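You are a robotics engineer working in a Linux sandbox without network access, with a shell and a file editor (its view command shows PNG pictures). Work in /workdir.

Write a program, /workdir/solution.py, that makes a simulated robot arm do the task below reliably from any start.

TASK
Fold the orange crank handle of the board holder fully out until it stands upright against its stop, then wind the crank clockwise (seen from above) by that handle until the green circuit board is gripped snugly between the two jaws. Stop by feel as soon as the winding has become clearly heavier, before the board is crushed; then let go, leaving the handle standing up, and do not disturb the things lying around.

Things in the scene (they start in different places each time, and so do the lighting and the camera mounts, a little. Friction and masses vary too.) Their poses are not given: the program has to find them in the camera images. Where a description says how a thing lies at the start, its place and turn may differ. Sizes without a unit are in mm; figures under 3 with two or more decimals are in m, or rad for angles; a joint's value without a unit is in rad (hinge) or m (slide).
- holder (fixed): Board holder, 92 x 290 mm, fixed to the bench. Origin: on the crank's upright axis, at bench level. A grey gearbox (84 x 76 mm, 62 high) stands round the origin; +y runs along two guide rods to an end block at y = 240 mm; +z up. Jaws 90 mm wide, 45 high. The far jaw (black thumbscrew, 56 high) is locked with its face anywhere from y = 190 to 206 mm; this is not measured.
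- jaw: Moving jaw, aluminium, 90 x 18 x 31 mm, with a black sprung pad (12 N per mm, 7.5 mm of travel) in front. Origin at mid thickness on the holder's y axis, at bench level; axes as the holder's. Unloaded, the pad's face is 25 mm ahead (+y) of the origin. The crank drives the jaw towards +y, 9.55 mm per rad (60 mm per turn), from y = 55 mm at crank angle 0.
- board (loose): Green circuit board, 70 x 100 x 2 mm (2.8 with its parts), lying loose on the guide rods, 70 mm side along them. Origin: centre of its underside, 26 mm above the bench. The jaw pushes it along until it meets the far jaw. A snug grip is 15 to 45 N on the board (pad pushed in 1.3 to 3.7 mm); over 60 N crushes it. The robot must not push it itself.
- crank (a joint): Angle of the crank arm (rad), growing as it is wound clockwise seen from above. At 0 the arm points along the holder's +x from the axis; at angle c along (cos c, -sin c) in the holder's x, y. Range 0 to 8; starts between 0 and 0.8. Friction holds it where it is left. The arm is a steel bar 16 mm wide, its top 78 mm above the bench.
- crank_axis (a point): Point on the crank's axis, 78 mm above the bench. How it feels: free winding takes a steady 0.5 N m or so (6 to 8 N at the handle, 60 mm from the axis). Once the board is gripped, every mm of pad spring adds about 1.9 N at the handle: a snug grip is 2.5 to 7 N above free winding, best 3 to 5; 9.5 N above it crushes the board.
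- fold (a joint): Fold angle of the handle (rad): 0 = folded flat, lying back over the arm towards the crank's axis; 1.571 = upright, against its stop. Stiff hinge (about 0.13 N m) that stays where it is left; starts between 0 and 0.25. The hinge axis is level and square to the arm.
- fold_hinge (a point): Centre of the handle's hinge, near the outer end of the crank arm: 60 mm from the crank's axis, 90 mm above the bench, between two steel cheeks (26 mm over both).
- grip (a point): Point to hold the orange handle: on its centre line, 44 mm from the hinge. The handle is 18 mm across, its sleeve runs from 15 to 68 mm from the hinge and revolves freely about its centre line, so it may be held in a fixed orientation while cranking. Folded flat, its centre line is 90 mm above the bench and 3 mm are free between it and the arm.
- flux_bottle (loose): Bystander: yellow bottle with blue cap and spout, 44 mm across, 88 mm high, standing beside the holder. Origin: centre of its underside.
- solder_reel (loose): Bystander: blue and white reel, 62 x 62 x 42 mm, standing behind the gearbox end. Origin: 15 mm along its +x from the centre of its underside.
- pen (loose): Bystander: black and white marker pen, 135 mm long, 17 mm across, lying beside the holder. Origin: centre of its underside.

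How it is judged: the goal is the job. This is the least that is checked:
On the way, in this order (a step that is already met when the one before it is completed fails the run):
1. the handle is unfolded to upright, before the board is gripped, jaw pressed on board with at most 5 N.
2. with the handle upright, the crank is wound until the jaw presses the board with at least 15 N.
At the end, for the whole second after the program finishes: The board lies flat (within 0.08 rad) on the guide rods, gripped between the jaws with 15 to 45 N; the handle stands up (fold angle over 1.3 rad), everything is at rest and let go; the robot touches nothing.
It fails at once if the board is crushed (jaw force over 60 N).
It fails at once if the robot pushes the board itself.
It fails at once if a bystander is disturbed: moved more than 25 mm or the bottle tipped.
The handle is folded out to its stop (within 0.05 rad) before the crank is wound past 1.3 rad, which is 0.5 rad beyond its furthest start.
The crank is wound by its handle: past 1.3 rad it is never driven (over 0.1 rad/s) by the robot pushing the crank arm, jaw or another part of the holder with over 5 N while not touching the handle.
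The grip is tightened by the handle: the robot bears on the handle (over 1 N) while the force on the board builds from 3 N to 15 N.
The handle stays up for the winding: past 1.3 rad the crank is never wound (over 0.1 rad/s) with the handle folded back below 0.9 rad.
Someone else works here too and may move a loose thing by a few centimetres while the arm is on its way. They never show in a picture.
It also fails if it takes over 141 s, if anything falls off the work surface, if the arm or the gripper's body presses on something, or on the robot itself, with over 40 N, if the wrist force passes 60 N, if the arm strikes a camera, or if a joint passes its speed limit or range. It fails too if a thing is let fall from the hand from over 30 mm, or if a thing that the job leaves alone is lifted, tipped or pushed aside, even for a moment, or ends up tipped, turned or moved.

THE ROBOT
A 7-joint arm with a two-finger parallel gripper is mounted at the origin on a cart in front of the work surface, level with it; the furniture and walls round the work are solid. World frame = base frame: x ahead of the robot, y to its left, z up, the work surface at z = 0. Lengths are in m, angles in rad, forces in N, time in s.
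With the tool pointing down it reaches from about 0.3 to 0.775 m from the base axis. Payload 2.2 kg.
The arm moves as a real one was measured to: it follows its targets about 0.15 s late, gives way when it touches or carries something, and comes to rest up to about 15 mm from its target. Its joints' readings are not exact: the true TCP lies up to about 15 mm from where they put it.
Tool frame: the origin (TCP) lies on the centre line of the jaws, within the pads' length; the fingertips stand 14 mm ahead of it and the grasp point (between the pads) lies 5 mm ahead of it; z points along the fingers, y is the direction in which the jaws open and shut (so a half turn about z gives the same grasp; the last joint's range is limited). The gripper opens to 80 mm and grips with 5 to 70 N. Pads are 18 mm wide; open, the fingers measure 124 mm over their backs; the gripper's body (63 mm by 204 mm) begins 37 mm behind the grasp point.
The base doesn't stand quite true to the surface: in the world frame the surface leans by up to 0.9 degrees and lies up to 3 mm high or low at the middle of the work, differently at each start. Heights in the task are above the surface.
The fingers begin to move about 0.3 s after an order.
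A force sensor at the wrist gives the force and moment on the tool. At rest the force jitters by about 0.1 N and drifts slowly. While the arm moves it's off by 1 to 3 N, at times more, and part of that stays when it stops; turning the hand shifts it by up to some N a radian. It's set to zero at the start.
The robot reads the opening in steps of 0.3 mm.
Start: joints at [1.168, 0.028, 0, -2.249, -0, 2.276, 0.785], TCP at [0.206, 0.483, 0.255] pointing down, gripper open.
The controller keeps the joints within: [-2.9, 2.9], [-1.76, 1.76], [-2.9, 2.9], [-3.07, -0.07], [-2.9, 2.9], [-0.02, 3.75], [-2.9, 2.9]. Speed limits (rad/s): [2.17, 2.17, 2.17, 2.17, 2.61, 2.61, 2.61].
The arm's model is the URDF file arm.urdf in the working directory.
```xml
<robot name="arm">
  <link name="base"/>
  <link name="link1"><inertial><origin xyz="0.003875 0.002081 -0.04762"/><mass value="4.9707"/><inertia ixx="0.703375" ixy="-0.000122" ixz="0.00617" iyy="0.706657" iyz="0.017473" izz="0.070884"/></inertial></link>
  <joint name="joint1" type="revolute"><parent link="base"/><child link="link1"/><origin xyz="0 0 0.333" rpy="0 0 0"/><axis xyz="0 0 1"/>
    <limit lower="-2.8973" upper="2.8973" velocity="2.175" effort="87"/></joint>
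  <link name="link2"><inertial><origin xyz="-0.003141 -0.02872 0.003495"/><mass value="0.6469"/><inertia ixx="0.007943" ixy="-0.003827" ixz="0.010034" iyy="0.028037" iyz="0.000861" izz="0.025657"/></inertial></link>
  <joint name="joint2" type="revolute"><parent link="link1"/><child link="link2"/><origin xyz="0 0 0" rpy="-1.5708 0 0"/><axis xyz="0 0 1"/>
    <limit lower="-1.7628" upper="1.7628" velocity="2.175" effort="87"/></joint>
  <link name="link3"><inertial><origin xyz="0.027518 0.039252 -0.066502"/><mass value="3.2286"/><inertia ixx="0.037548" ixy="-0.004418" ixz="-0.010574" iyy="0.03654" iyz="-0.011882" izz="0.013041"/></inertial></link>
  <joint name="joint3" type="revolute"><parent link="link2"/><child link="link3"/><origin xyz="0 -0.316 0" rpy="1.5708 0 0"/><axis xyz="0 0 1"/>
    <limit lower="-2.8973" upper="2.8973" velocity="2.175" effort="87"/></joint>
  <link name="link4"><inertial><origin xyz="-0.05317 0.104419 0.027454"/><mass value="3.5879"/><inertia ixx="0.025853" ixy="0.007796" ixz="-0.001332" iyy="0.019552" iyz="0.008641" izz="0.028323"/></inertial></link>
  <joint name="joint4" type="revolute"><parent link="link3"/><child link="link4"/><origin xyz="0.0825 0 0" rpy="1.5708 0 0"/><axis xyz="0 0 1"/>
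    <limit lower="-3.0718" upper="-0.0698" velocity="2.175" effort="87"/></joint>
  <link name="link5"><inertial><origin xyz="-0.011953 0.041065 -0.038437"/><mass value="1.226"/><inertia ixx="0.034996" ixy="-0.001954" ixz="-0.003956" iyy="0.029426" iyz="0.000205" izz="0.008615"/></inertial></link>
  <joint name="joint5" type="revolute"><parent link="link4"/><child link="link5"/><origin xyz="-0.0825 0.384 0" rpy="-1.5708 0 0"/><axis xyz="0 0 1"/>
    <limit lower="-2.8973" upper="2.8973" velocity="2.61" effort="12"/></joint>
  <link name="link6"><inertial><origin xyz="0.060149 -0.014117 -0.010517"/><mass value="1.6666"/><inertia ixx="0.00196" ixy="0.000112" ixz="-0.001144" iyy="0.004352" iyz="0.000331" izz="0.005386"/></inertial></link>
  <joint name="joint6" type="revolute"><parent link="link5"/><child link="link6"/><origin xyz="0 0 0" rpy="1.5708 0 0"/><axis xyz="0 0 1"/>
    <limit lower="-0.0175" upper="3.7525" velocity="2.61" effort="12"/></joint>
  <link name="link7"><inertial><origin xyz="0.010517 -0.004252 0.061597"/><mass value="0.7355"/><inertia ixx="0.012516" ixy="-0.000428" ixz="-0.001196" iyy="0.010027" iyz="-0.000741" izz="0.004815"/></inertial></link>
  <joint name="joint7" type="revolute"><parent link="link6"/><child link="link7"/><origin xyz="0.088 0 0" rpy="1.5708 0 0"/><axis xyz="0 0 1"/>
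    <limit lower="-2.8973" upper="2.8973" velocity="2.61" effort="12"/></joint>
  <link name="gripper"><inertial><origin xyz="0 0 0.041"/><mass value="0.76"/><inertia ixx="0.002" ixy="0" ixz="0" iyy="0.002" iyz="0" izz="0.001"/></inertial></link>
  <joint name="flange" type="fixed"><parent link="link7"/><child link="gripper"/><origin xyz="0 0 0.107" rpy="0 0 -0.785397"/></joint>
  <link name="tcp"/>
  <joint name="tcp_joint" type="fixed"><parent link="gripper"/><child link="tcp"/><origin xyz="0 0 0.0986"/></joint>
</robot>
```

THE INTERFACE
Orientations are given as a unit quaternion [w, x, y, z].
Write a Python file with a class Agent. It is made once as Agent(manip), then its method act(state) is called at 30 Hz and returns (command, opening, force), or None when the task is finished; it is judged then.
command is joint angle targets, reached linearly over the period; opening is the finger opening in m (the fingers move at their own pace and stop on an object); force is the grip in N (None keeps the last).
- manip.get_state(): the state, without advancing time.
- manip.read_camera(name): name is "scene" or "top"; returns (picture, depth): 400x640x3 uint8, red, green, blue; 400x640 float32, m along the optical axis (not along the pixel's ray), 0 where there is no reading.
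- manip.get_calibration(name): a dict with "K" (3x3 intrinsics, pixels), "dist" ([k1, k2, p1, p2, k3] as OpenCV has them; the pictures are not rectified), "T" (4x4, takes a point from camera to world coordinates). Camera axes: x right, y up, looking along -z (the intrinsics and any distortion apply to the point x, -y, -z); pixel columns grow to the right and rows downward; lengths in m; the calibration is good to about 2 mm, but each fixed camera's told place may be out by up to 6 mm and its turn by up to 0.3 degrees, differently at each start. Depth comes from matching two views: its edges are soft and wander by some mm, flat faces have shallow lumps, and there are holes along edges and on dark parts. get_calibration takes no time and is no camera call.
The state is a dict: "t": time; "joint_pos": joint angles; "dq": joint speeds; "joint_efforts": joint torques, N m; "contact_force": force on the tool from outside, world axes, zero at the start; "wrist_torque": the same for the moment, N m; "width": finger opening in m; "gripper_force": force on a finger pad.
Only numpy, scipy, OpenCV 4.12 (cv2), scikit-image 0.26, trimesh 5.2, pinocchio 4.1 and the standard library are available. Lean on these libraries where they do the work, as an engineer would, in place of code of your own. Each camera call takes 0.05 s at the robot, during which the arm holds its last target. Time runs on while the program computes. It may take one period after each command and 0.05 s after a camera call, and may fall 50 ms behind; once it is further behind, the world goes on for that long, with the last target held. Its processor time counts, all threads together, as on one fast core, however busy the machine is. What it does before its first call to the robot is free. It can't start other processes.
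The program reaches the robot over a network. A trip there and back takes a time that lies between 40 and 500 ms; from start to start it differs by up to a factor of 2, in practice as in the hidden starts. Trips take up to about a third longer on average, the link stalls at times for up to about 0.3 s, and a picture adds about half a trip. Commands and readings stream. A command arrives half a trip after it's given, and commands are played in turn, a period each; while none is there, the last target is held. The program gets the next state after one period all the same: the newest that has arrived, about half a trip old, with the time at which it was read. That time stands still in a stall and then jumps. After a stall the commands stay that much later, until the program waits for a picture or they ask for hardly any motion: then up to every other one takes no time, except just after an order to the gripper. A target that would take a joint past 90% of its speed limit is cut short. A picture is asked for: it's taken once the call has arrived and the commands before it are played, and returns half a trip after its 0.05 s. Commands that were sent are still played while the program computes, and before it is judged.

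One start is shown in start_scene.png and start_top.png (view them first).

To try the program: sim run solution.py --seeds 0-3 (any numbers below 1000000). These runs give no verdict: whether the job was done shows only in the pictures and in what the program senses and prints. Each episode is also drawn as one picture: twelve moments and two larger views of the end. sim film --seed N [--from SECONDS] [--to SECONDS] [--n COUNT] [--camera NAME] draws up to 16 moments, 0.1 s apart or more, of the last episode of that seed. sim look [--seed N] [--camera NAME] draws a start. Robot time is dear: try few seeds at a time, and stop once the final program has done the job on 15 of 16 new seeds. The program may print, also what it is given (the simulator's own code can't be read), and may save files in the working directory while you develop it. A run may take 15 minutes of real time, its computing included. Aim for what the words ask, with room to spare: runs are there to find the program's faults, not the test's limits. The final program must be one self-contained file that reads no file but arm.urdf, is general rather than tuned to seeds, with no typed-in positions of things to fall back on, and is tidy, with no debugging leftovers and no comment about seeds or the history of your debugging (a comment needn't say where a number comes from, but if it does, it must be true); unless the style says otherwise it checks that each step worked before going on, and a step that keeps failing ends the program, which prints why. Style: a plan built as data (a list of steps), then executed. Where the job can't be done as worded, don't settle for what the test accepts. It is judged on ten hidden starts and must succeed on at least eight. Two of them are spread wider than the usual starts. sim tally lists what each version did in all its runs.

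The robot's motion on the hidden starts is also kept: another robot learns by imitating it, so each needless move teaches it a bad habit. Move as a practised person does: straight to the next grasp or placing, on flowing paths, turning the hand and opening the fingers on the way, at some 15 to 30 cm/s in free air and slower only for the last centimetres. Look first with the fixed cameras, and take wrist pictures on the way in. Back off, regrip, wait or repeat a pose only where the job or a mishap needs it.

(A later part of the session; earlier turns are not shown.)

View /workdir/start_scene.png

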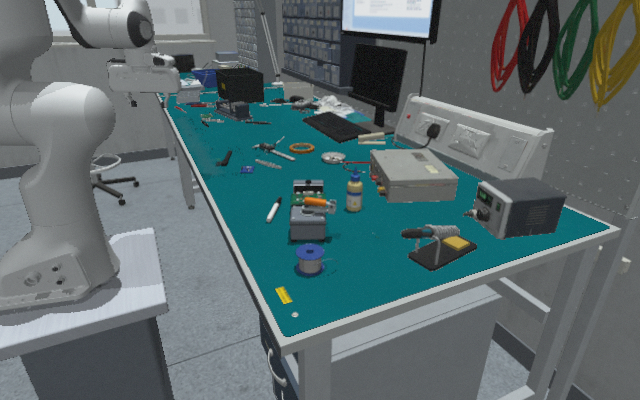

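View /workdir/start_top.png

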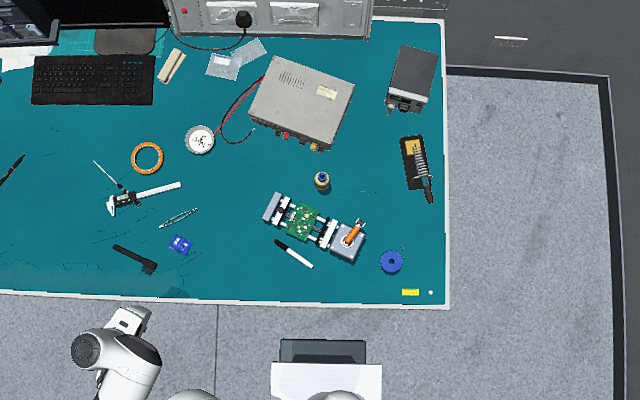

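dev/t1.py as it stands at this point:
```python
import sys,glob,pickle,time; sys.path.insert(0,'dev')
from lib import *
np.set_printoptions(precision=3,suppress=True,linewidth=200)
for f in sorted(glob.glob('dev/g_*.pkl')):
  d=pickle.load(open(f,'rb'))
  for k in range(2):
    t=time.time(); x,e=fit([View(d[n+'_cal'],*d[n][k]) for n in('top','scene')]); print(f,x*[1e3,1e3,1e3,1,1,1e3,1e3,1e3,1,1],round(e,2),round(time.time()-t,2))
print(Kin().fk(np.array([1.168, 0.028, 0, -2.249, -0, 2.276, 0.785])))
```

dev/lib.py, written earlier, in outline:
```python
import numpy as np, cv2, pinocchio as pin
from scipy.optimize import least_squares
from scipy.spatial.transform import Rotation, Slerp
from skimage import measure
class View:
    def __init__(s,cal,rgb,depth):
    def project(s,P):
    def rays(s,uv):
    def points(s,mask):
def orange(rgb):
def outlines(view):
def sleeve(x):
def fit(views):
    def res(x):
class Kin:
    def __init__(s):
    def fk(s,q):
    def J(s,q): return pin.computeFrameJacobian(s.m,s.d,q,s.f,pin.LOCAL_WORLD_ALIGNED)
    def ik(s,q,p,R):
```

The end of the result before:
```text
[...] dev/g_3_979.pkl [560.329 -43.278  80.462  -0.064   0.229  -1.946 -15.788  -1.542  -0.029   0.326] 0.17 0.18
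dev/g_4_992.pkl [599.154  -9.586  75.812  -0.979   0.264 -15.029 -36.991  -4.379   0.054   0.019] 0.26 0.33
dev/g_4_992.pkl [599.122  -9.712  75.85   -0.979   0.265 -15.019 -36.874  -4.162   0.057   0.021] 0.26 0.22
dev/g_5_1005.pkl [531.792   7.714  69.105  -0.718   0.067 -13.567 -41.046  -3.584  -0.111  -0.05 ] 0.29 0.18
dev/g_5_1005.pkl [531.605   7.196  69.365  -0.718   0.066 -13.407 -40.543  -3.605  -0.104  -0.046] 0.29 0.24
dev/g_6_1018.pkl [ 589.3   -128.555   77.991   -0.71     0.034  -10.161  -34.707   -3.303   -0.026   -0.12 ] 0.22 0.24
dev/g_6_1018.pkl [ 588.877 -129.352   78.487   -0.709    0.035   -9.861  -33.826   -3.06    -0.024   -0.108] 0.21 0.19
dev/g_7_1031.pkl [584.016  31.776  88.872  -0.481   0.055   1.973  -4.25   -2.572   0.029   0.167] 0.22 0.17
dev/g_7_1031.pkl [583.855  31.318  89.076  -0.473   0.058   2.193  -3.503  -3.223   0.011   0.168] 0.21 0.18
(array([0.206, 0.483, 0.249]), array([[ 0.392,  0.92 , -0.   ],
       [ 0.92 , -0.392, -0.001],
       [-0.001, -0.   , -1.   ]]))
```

```bash
cd /workdir; sed -i 's|x\[5:8\]/.02\]|x[5:8]/.003]|; s|loss=.soft_l1.,f_scale=.5,||' dev/lib.py; python dev/t1.py | awk 'NR%2'; cat dev/lib.py dev/e1.py > dev/run1.py; sim run dev/run1.py --seeds 0-1; ls dev pics
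```

```text
dev/g_0_913.pkl [554.695  55.459  97.672  -0.467   0.062   1.353  -0.703   0.08   -0.06   -0.007] 0.22 0.07
dev/g_1_953.pkl [629.785  61.611  86.607  -0.436   0.096  -7.529   2.635  -1.239   0.024   0.036] 0.31 0.06
dev/g_2_966.pkl [573.045 -87.692  87.796  -0.668   0.136   7.026  -3.201   1.212  -0.029   0.108] 0.34 0.07
dev/g_3_979.pkl [554.239 -57.135  87.547  -0.061   0.23    2.702  -1.365   0.387   0.008   0.441] 0.2 0.06
dev/g_4_992.pkl [582.183 -45.841  94.877  -0.981   0.263  -1.455  -0.14   -0.342   0.126   0.265] 0.27 0.07
dev/g_5_1005.pkl [516.386 -32.726  88.46   -0.719   0.07   -0.926  -0.455  -0.229  -0.039   0.227] 0.3 0.06
dev/g_6_1018.pkl [ 573.814 -159.245   97.022   -0.704    0.039    1.99    -1.609    0.319    0.047    0.168] 0.24 0.05
dev/g_7_1031.pkl [582.787  28.507  90.217  -0.481   0.056   2.402  -1.005   0.283   0.048   0.17 ] 0.24 0.06
(array([0.206, 0.483, 0.249]), array([[ 0.392,  0.92 , -0.   ],
       [-0.001, -0.   , -1.   ]]))
seed 0: ran (45.29 s, 0.12 s of it while the program computed)
  peaks (forces smoothed over 0.04 s; joint_speed as a share of its limit): {'wrist_N': 0.6, 'joint_speed': 0.58}
  printed:
    [ 5.54653490e-01  5.54852795e-02  9.75796805e-02 -4.66352401e-01
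      6.42677494e-02  1.39067268e-03 -7.16707402e-04  8.21778166e-05
     -5.95088654e-02 -6.67089994e-03]
    1139
seed 1: ran (44.76 s, 0.08 s of it while the program computed)
  peaks (forces smoothed over 0.04 s; joint_speed as a share of its limit): {'wrist_N': 0.73, 'joint_speed': 0.56}
  printed:
    [ 0.62979136  0.06160915  0.08662787 -0.43631858  0.09552307 -0.00753645
      0.002635   -0.00123894  0.02373238  0.03492511]
    1141
seed 0 drawn, picture: /workdir/pics/film_10_0.png
seed 1 drawn, picture: /workdir/pics/film_10_1.png
2 run
dev:
c.py
e1.py
e_1139.pkl
e_1141.pkl
g_0_913.pkl
g_1_953.pkl
g_2_966.pkl
g_3_979.pkl
g_4_992.pkl
g_5_1005.pkl
g_6_1018.pkl
g_7_1031.pkl
grab.py
lib.py
o.png
run1.py
scene.png
t1.py
top.png
v.py
v2.py

pics:
film_10_0.png
film_10_1.png
```

```bash
cd /workdir; cat > dev/plot.py <<'E'
import numpy as np,cv2
COL=[(0,0,220),(0,150,0),(220,0,0),(0,160,200),(200,0,200),(160,160,0),(0,0,0)]
def panel(t,Y,title,w=900,h=260):
    Y=np.asarray(Y,float).reshape(len(t),-1); t=np.asarray(t); im=np.full((h,w,3),255,np.uint8)
    lo,hi=np.nanmin(Y),np.nanmax(Y)+1e-9
    X=lambda t_:45+(t_-t.min())/(np.ptp(t)+1e-9)*(w-55); V=lambda y:h-20-(y-lo)/(hi-lo)*(h-40)
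    def ticks(a,b,n):
        s=(b-a)/n; p=10**np.floor(np.log10(s)); s=p*min(k for k in(1,2,5,10) if k*p>=s); return np.arange(np.ceil(a/s)*s,b,s)
    for y in ticks(lo,hi,9): cv2.line(im,(45,int(V(y))),(w,int(V(y))),(220,)*3); cv2.putText(im,f'{round(y,6):.3g}',(0,int(V(y))+4),0,.4,(0,0,0))
    for x in ticks(t.min(),t.max(),20): cv2.line(im,(int(X(x)),0),(int(X(x)),h-20),(220,)*3); cv2.putText(im,f'{round(x,6):.3g}',(int(X(x))-8,h-5),0,.4,(0,0,0))
    for k in range(Y.shape[1]):
        ok=np.isfinite(Y[:,k]); cv2.polylines(im,[np.c_[X(t[ok]),V(Y[ok,k])].astype(np.int32)],False,COL[k%7],1,cv2.LINE_AA)
    cv2.putText(im,title,(50,14),0,.5,(0,0,0)); return im
E
cat > dev/a1.py <<'E'
import sys,glob,pickle; sys.path.insert(0,'dev')
from lib import *; from plot import *
k=Kin(); cols=[]; rows=[]
for f in sorted(glob.glob('dev/e_*.pkl')):
    L,pics,x=pickle.load(open(f,'rb')); g=lambda n:np.array([l[n] for l in L]); t=g('t')
    P=np.array([k.fk(q)[0] for q in g('joint_pos')]); C=np.array([k.fk(q)[0] for q in g('cmd')])
    cols.append(np.vstack([panel(t,g('contact_force'),'F'),panel(t,g('wrist_torque'),'M'),panel(t,np.clip((P-C)*1e3,-25,25),'P-C'),panel(t,np.clip(g('joint_pos')-g('cmd'),-.03,.03),'dq'),panel(t,np.gradient(cv2.blur(P,(1,5)),axis=0).clip(-.002,.002)*3e4,'v')]))
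    for cam in (0,1):
      row=[]
      for p,st in pics[1:]:
        v=View(*p[cam]); pp,R=k.fk(st['joint_pos']); u,w=v.project(pp)[0].astype(int)
        im=cv2.resize(v.rgb[w-55:w+35,u-40:u+40,::-1],None,fx=5,fy=5,interpolation=cv2.INTER_CUBIC)
        for s in(-1,1):
            a=(v.project(pp+s*R[:,1]*st['width']/2+.009*R[:,2])[0]-[u-40,w-55]+.5)*5; cv2.circle(im,tuple(a.astype(int)),3,(0,0,255),-1)
        row.append(im)
      rows.append(np.hstack(row))
cv2.imwrite('dev/o.png',np.hstack(cols)); cv2.imwrite('dev/o2.png',np.vstack(rows))
E
python dev/a1.py
```

View /workdir/dev/o.png

View /workdir/dev/o2.png

View /workdir/pics/film_10_0.png

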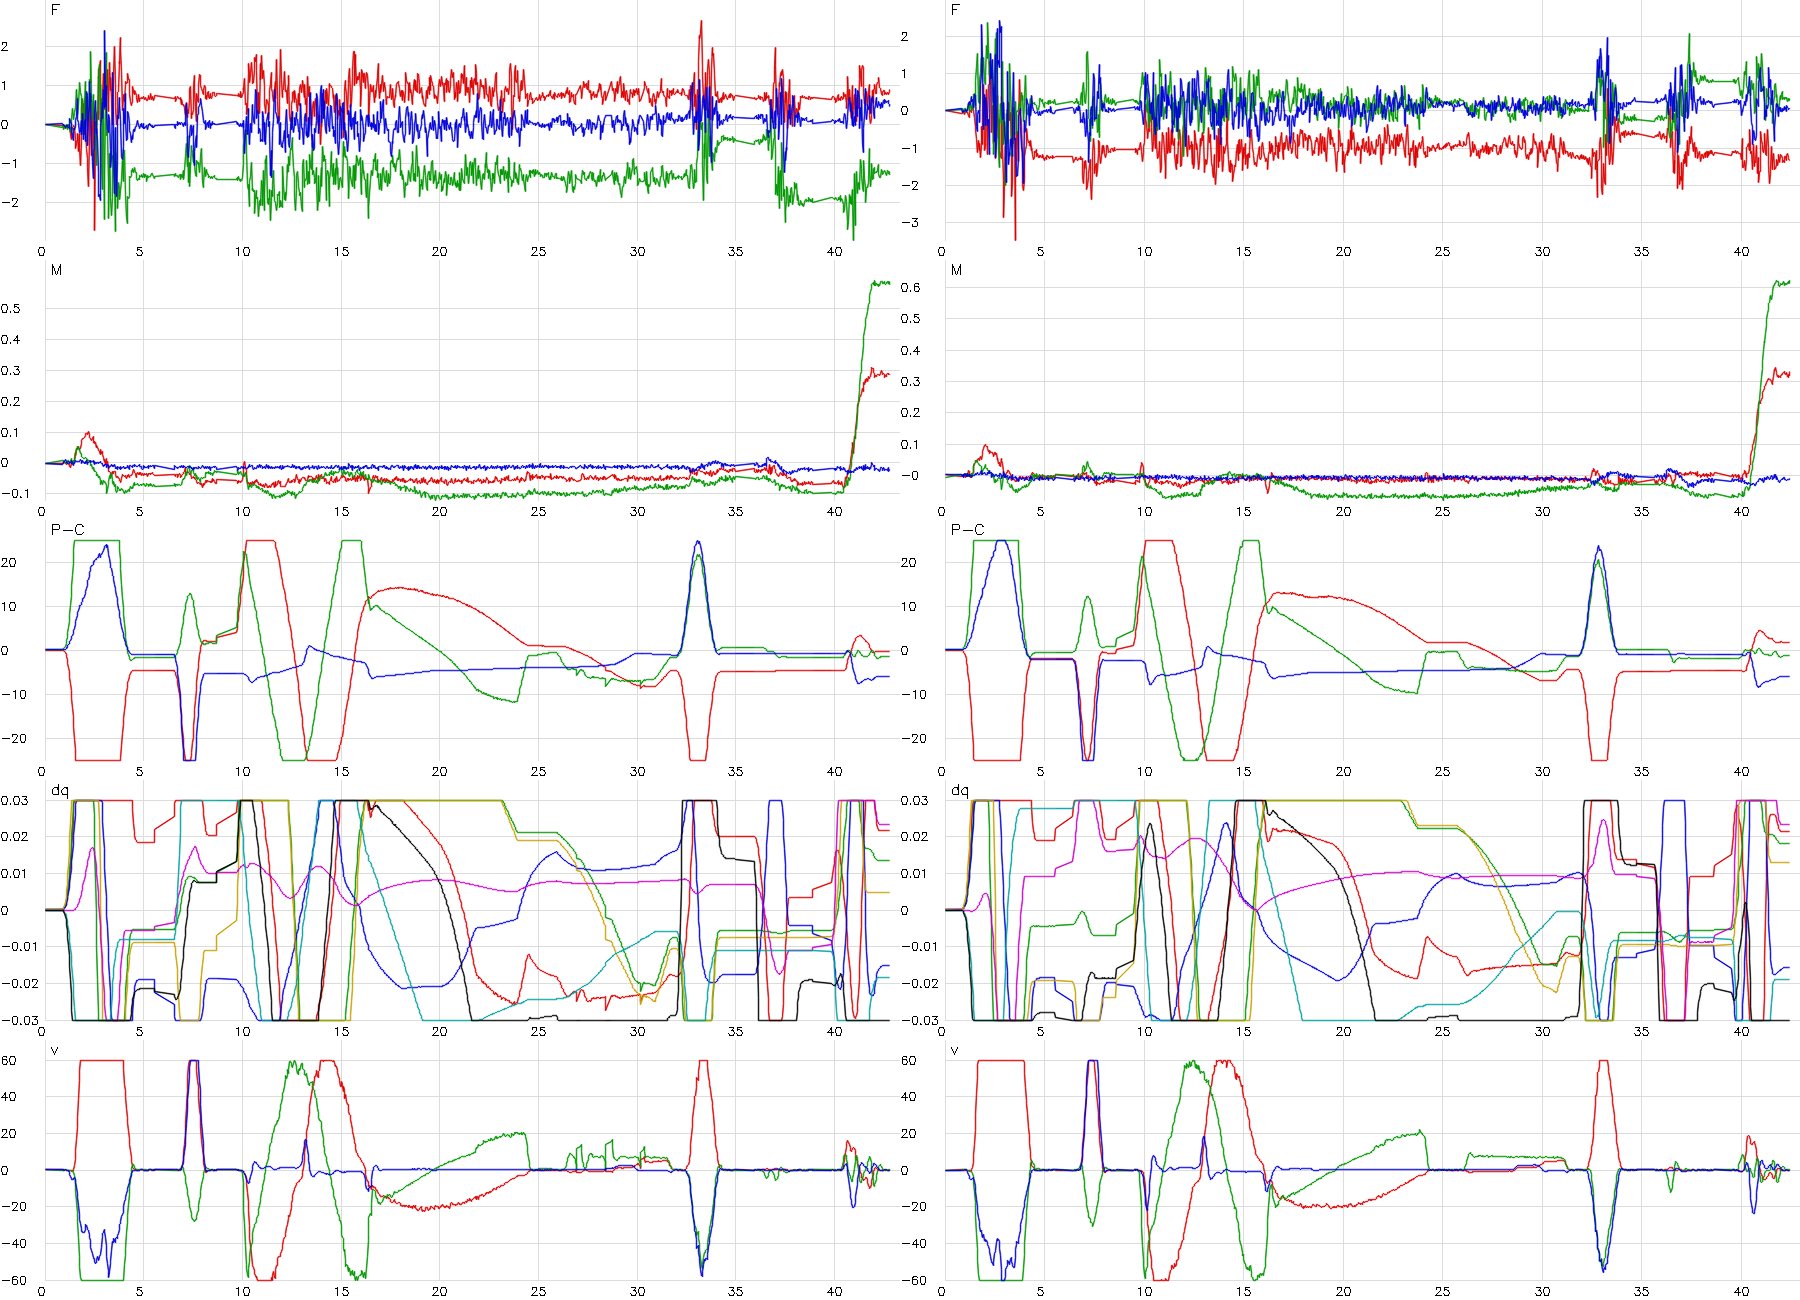

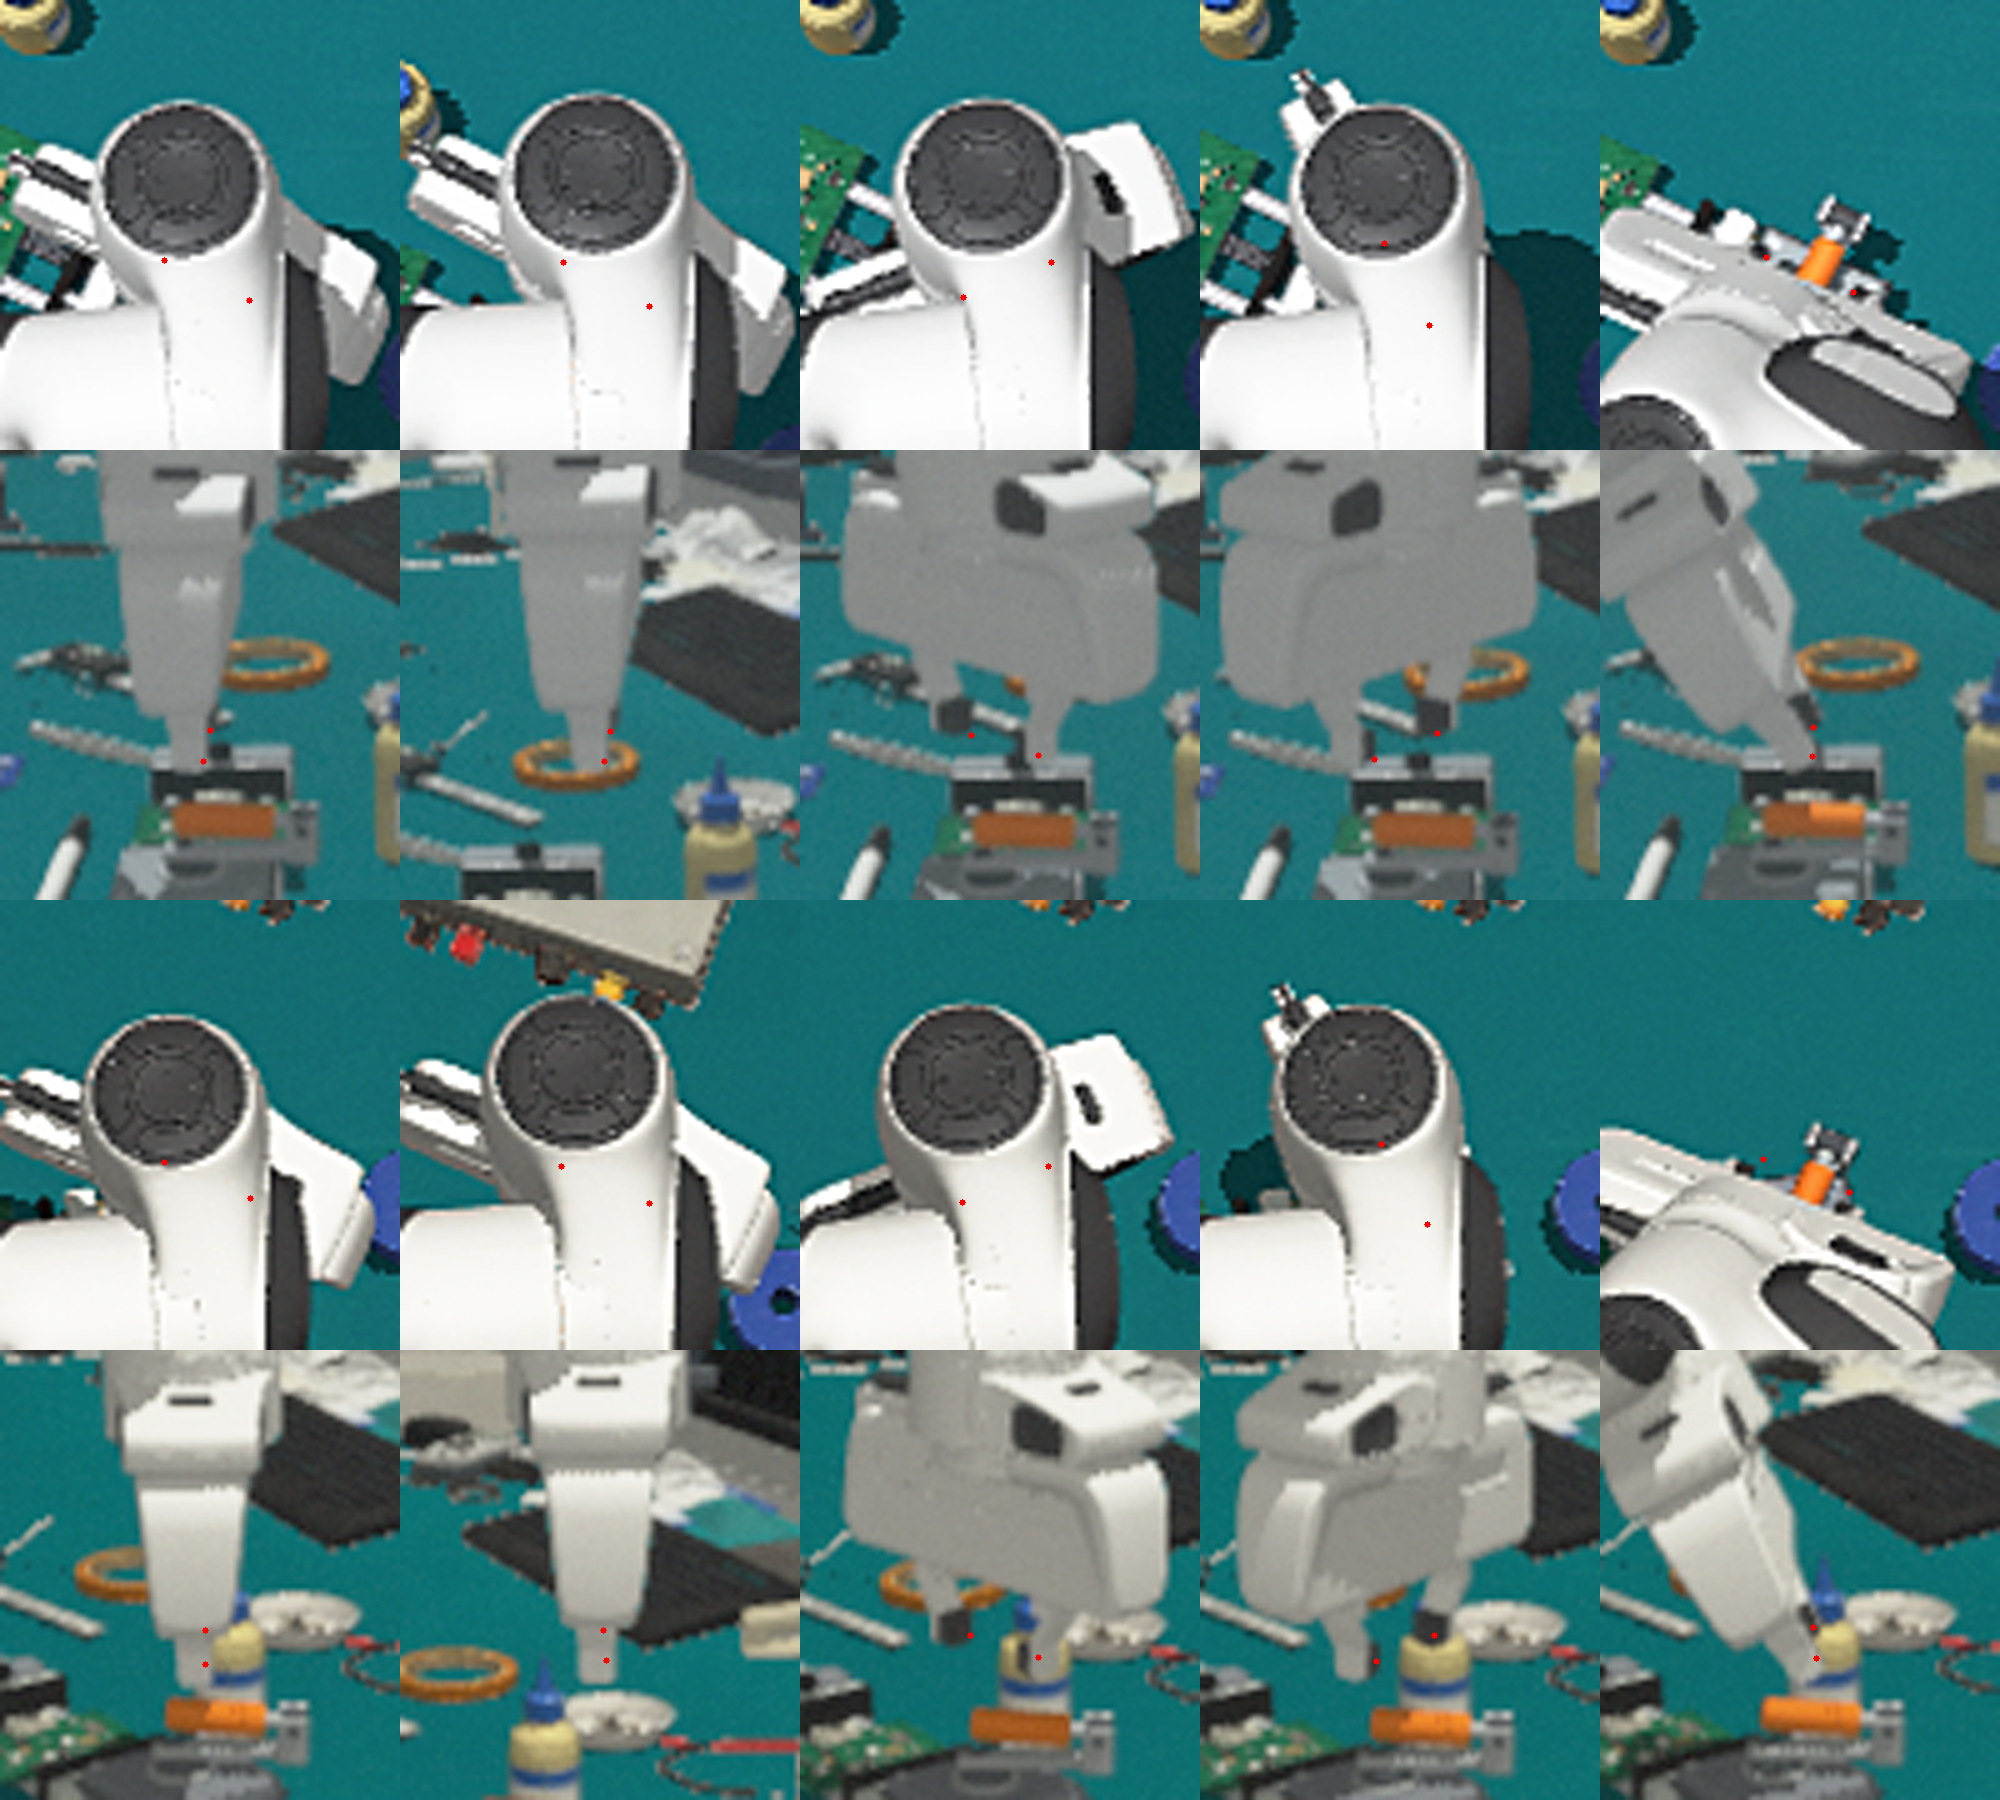

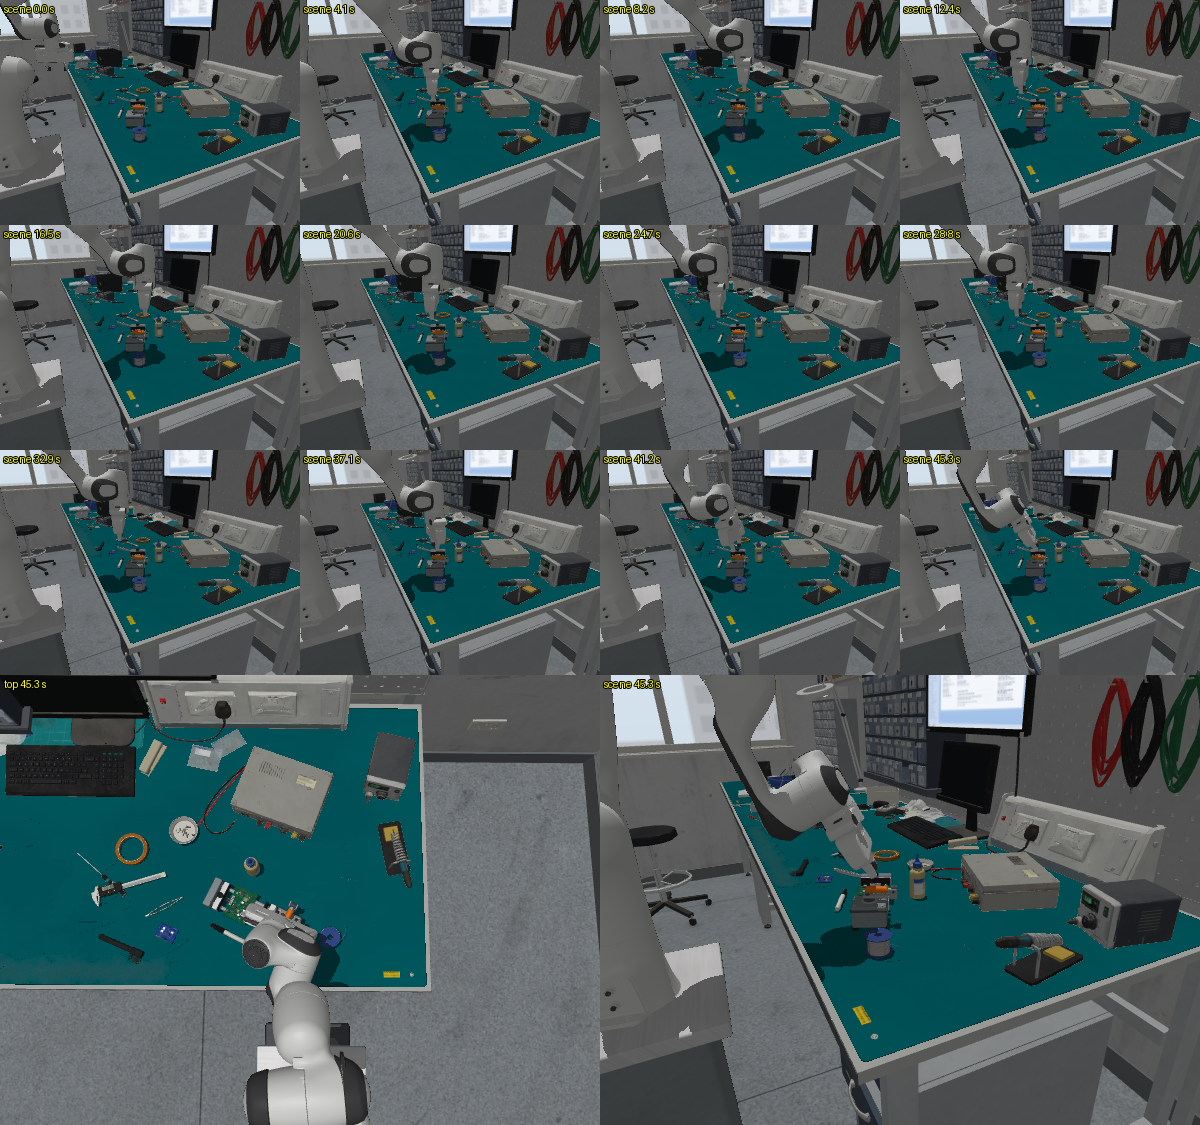

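```bash
cd /workdir; cat > dev/a2.py <<'E'
import sys,glob,pickle; sys.path.insert(0,'dev')
from lib import *
k=Kin(); rows=[]
for f in sorted(glob.glob('dev/e_*.pkl')):
    L,pics,x=pickle.load(open(f,'rb')); row=[]; r2=[]
    ims=[np.full((450,660,3),255,np.uint8) for _ in range(3)]
    for j,(p,st) in enumerate(pics[1:]):
        v=View(*p[1]); pp,R=k.fk(st['joint_pos']); u,w=v.project(pp)[0].astype(int)
        d0=((pp-v.o)@v.R)[2]; c=cv2.applyColorMap(np.clip((v.depth-d0+.15)/.3*255,0,255).astype(np.uint8),cv2.COLORMAP_TURBO); c[v.depth==0]=0
        row.append(cv2.resize(c[w-55:w+35,u-40:u+39],None,fx=5,fy=5,interpolation=cv2.INTER_NEAREST))
        P=(v.points(np.ones((400,640),bool))-pp)@R*1e3; P=P[(abs(P[:,0])<60)&(abs(P[:,1])<120)&(P[:,2]>-110)&(P[:,2]<25)]
        from plot import COL
        for im,(a,b),sel in zip(ims,((0,2),(1,2),(1,0)),(abs(P[:,1])<85,P[:,0]<99,(P[:,2]<-45)&(P[:,2]>-80))):
            for q in P[sel]: cv2.circle(im,(int(330+2.8*q[a]),int((330 if b else 225)+2.8*q[b])),1,COL[j],-1)
    for im,o in zip(ims,(330,330,225)):
        for g in range(-120,121,20): cv2.line(im,(int(330+2.8*g),0),(int(330+2.8*g),450),(150*(g!=0),)*3); cv2.line(im,(0,int(o+2.8*g)),(660,int(o+2.8*g)),(150*(g!=0),)*3)
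    rows+=[np.hstack(row),np.hstack(ims)[:,:1975]]
cv2.imwrite('dev/o2.png',np.vstack(rows))
E
python dev/a2.py
```

View /workdir/dev/o2.png

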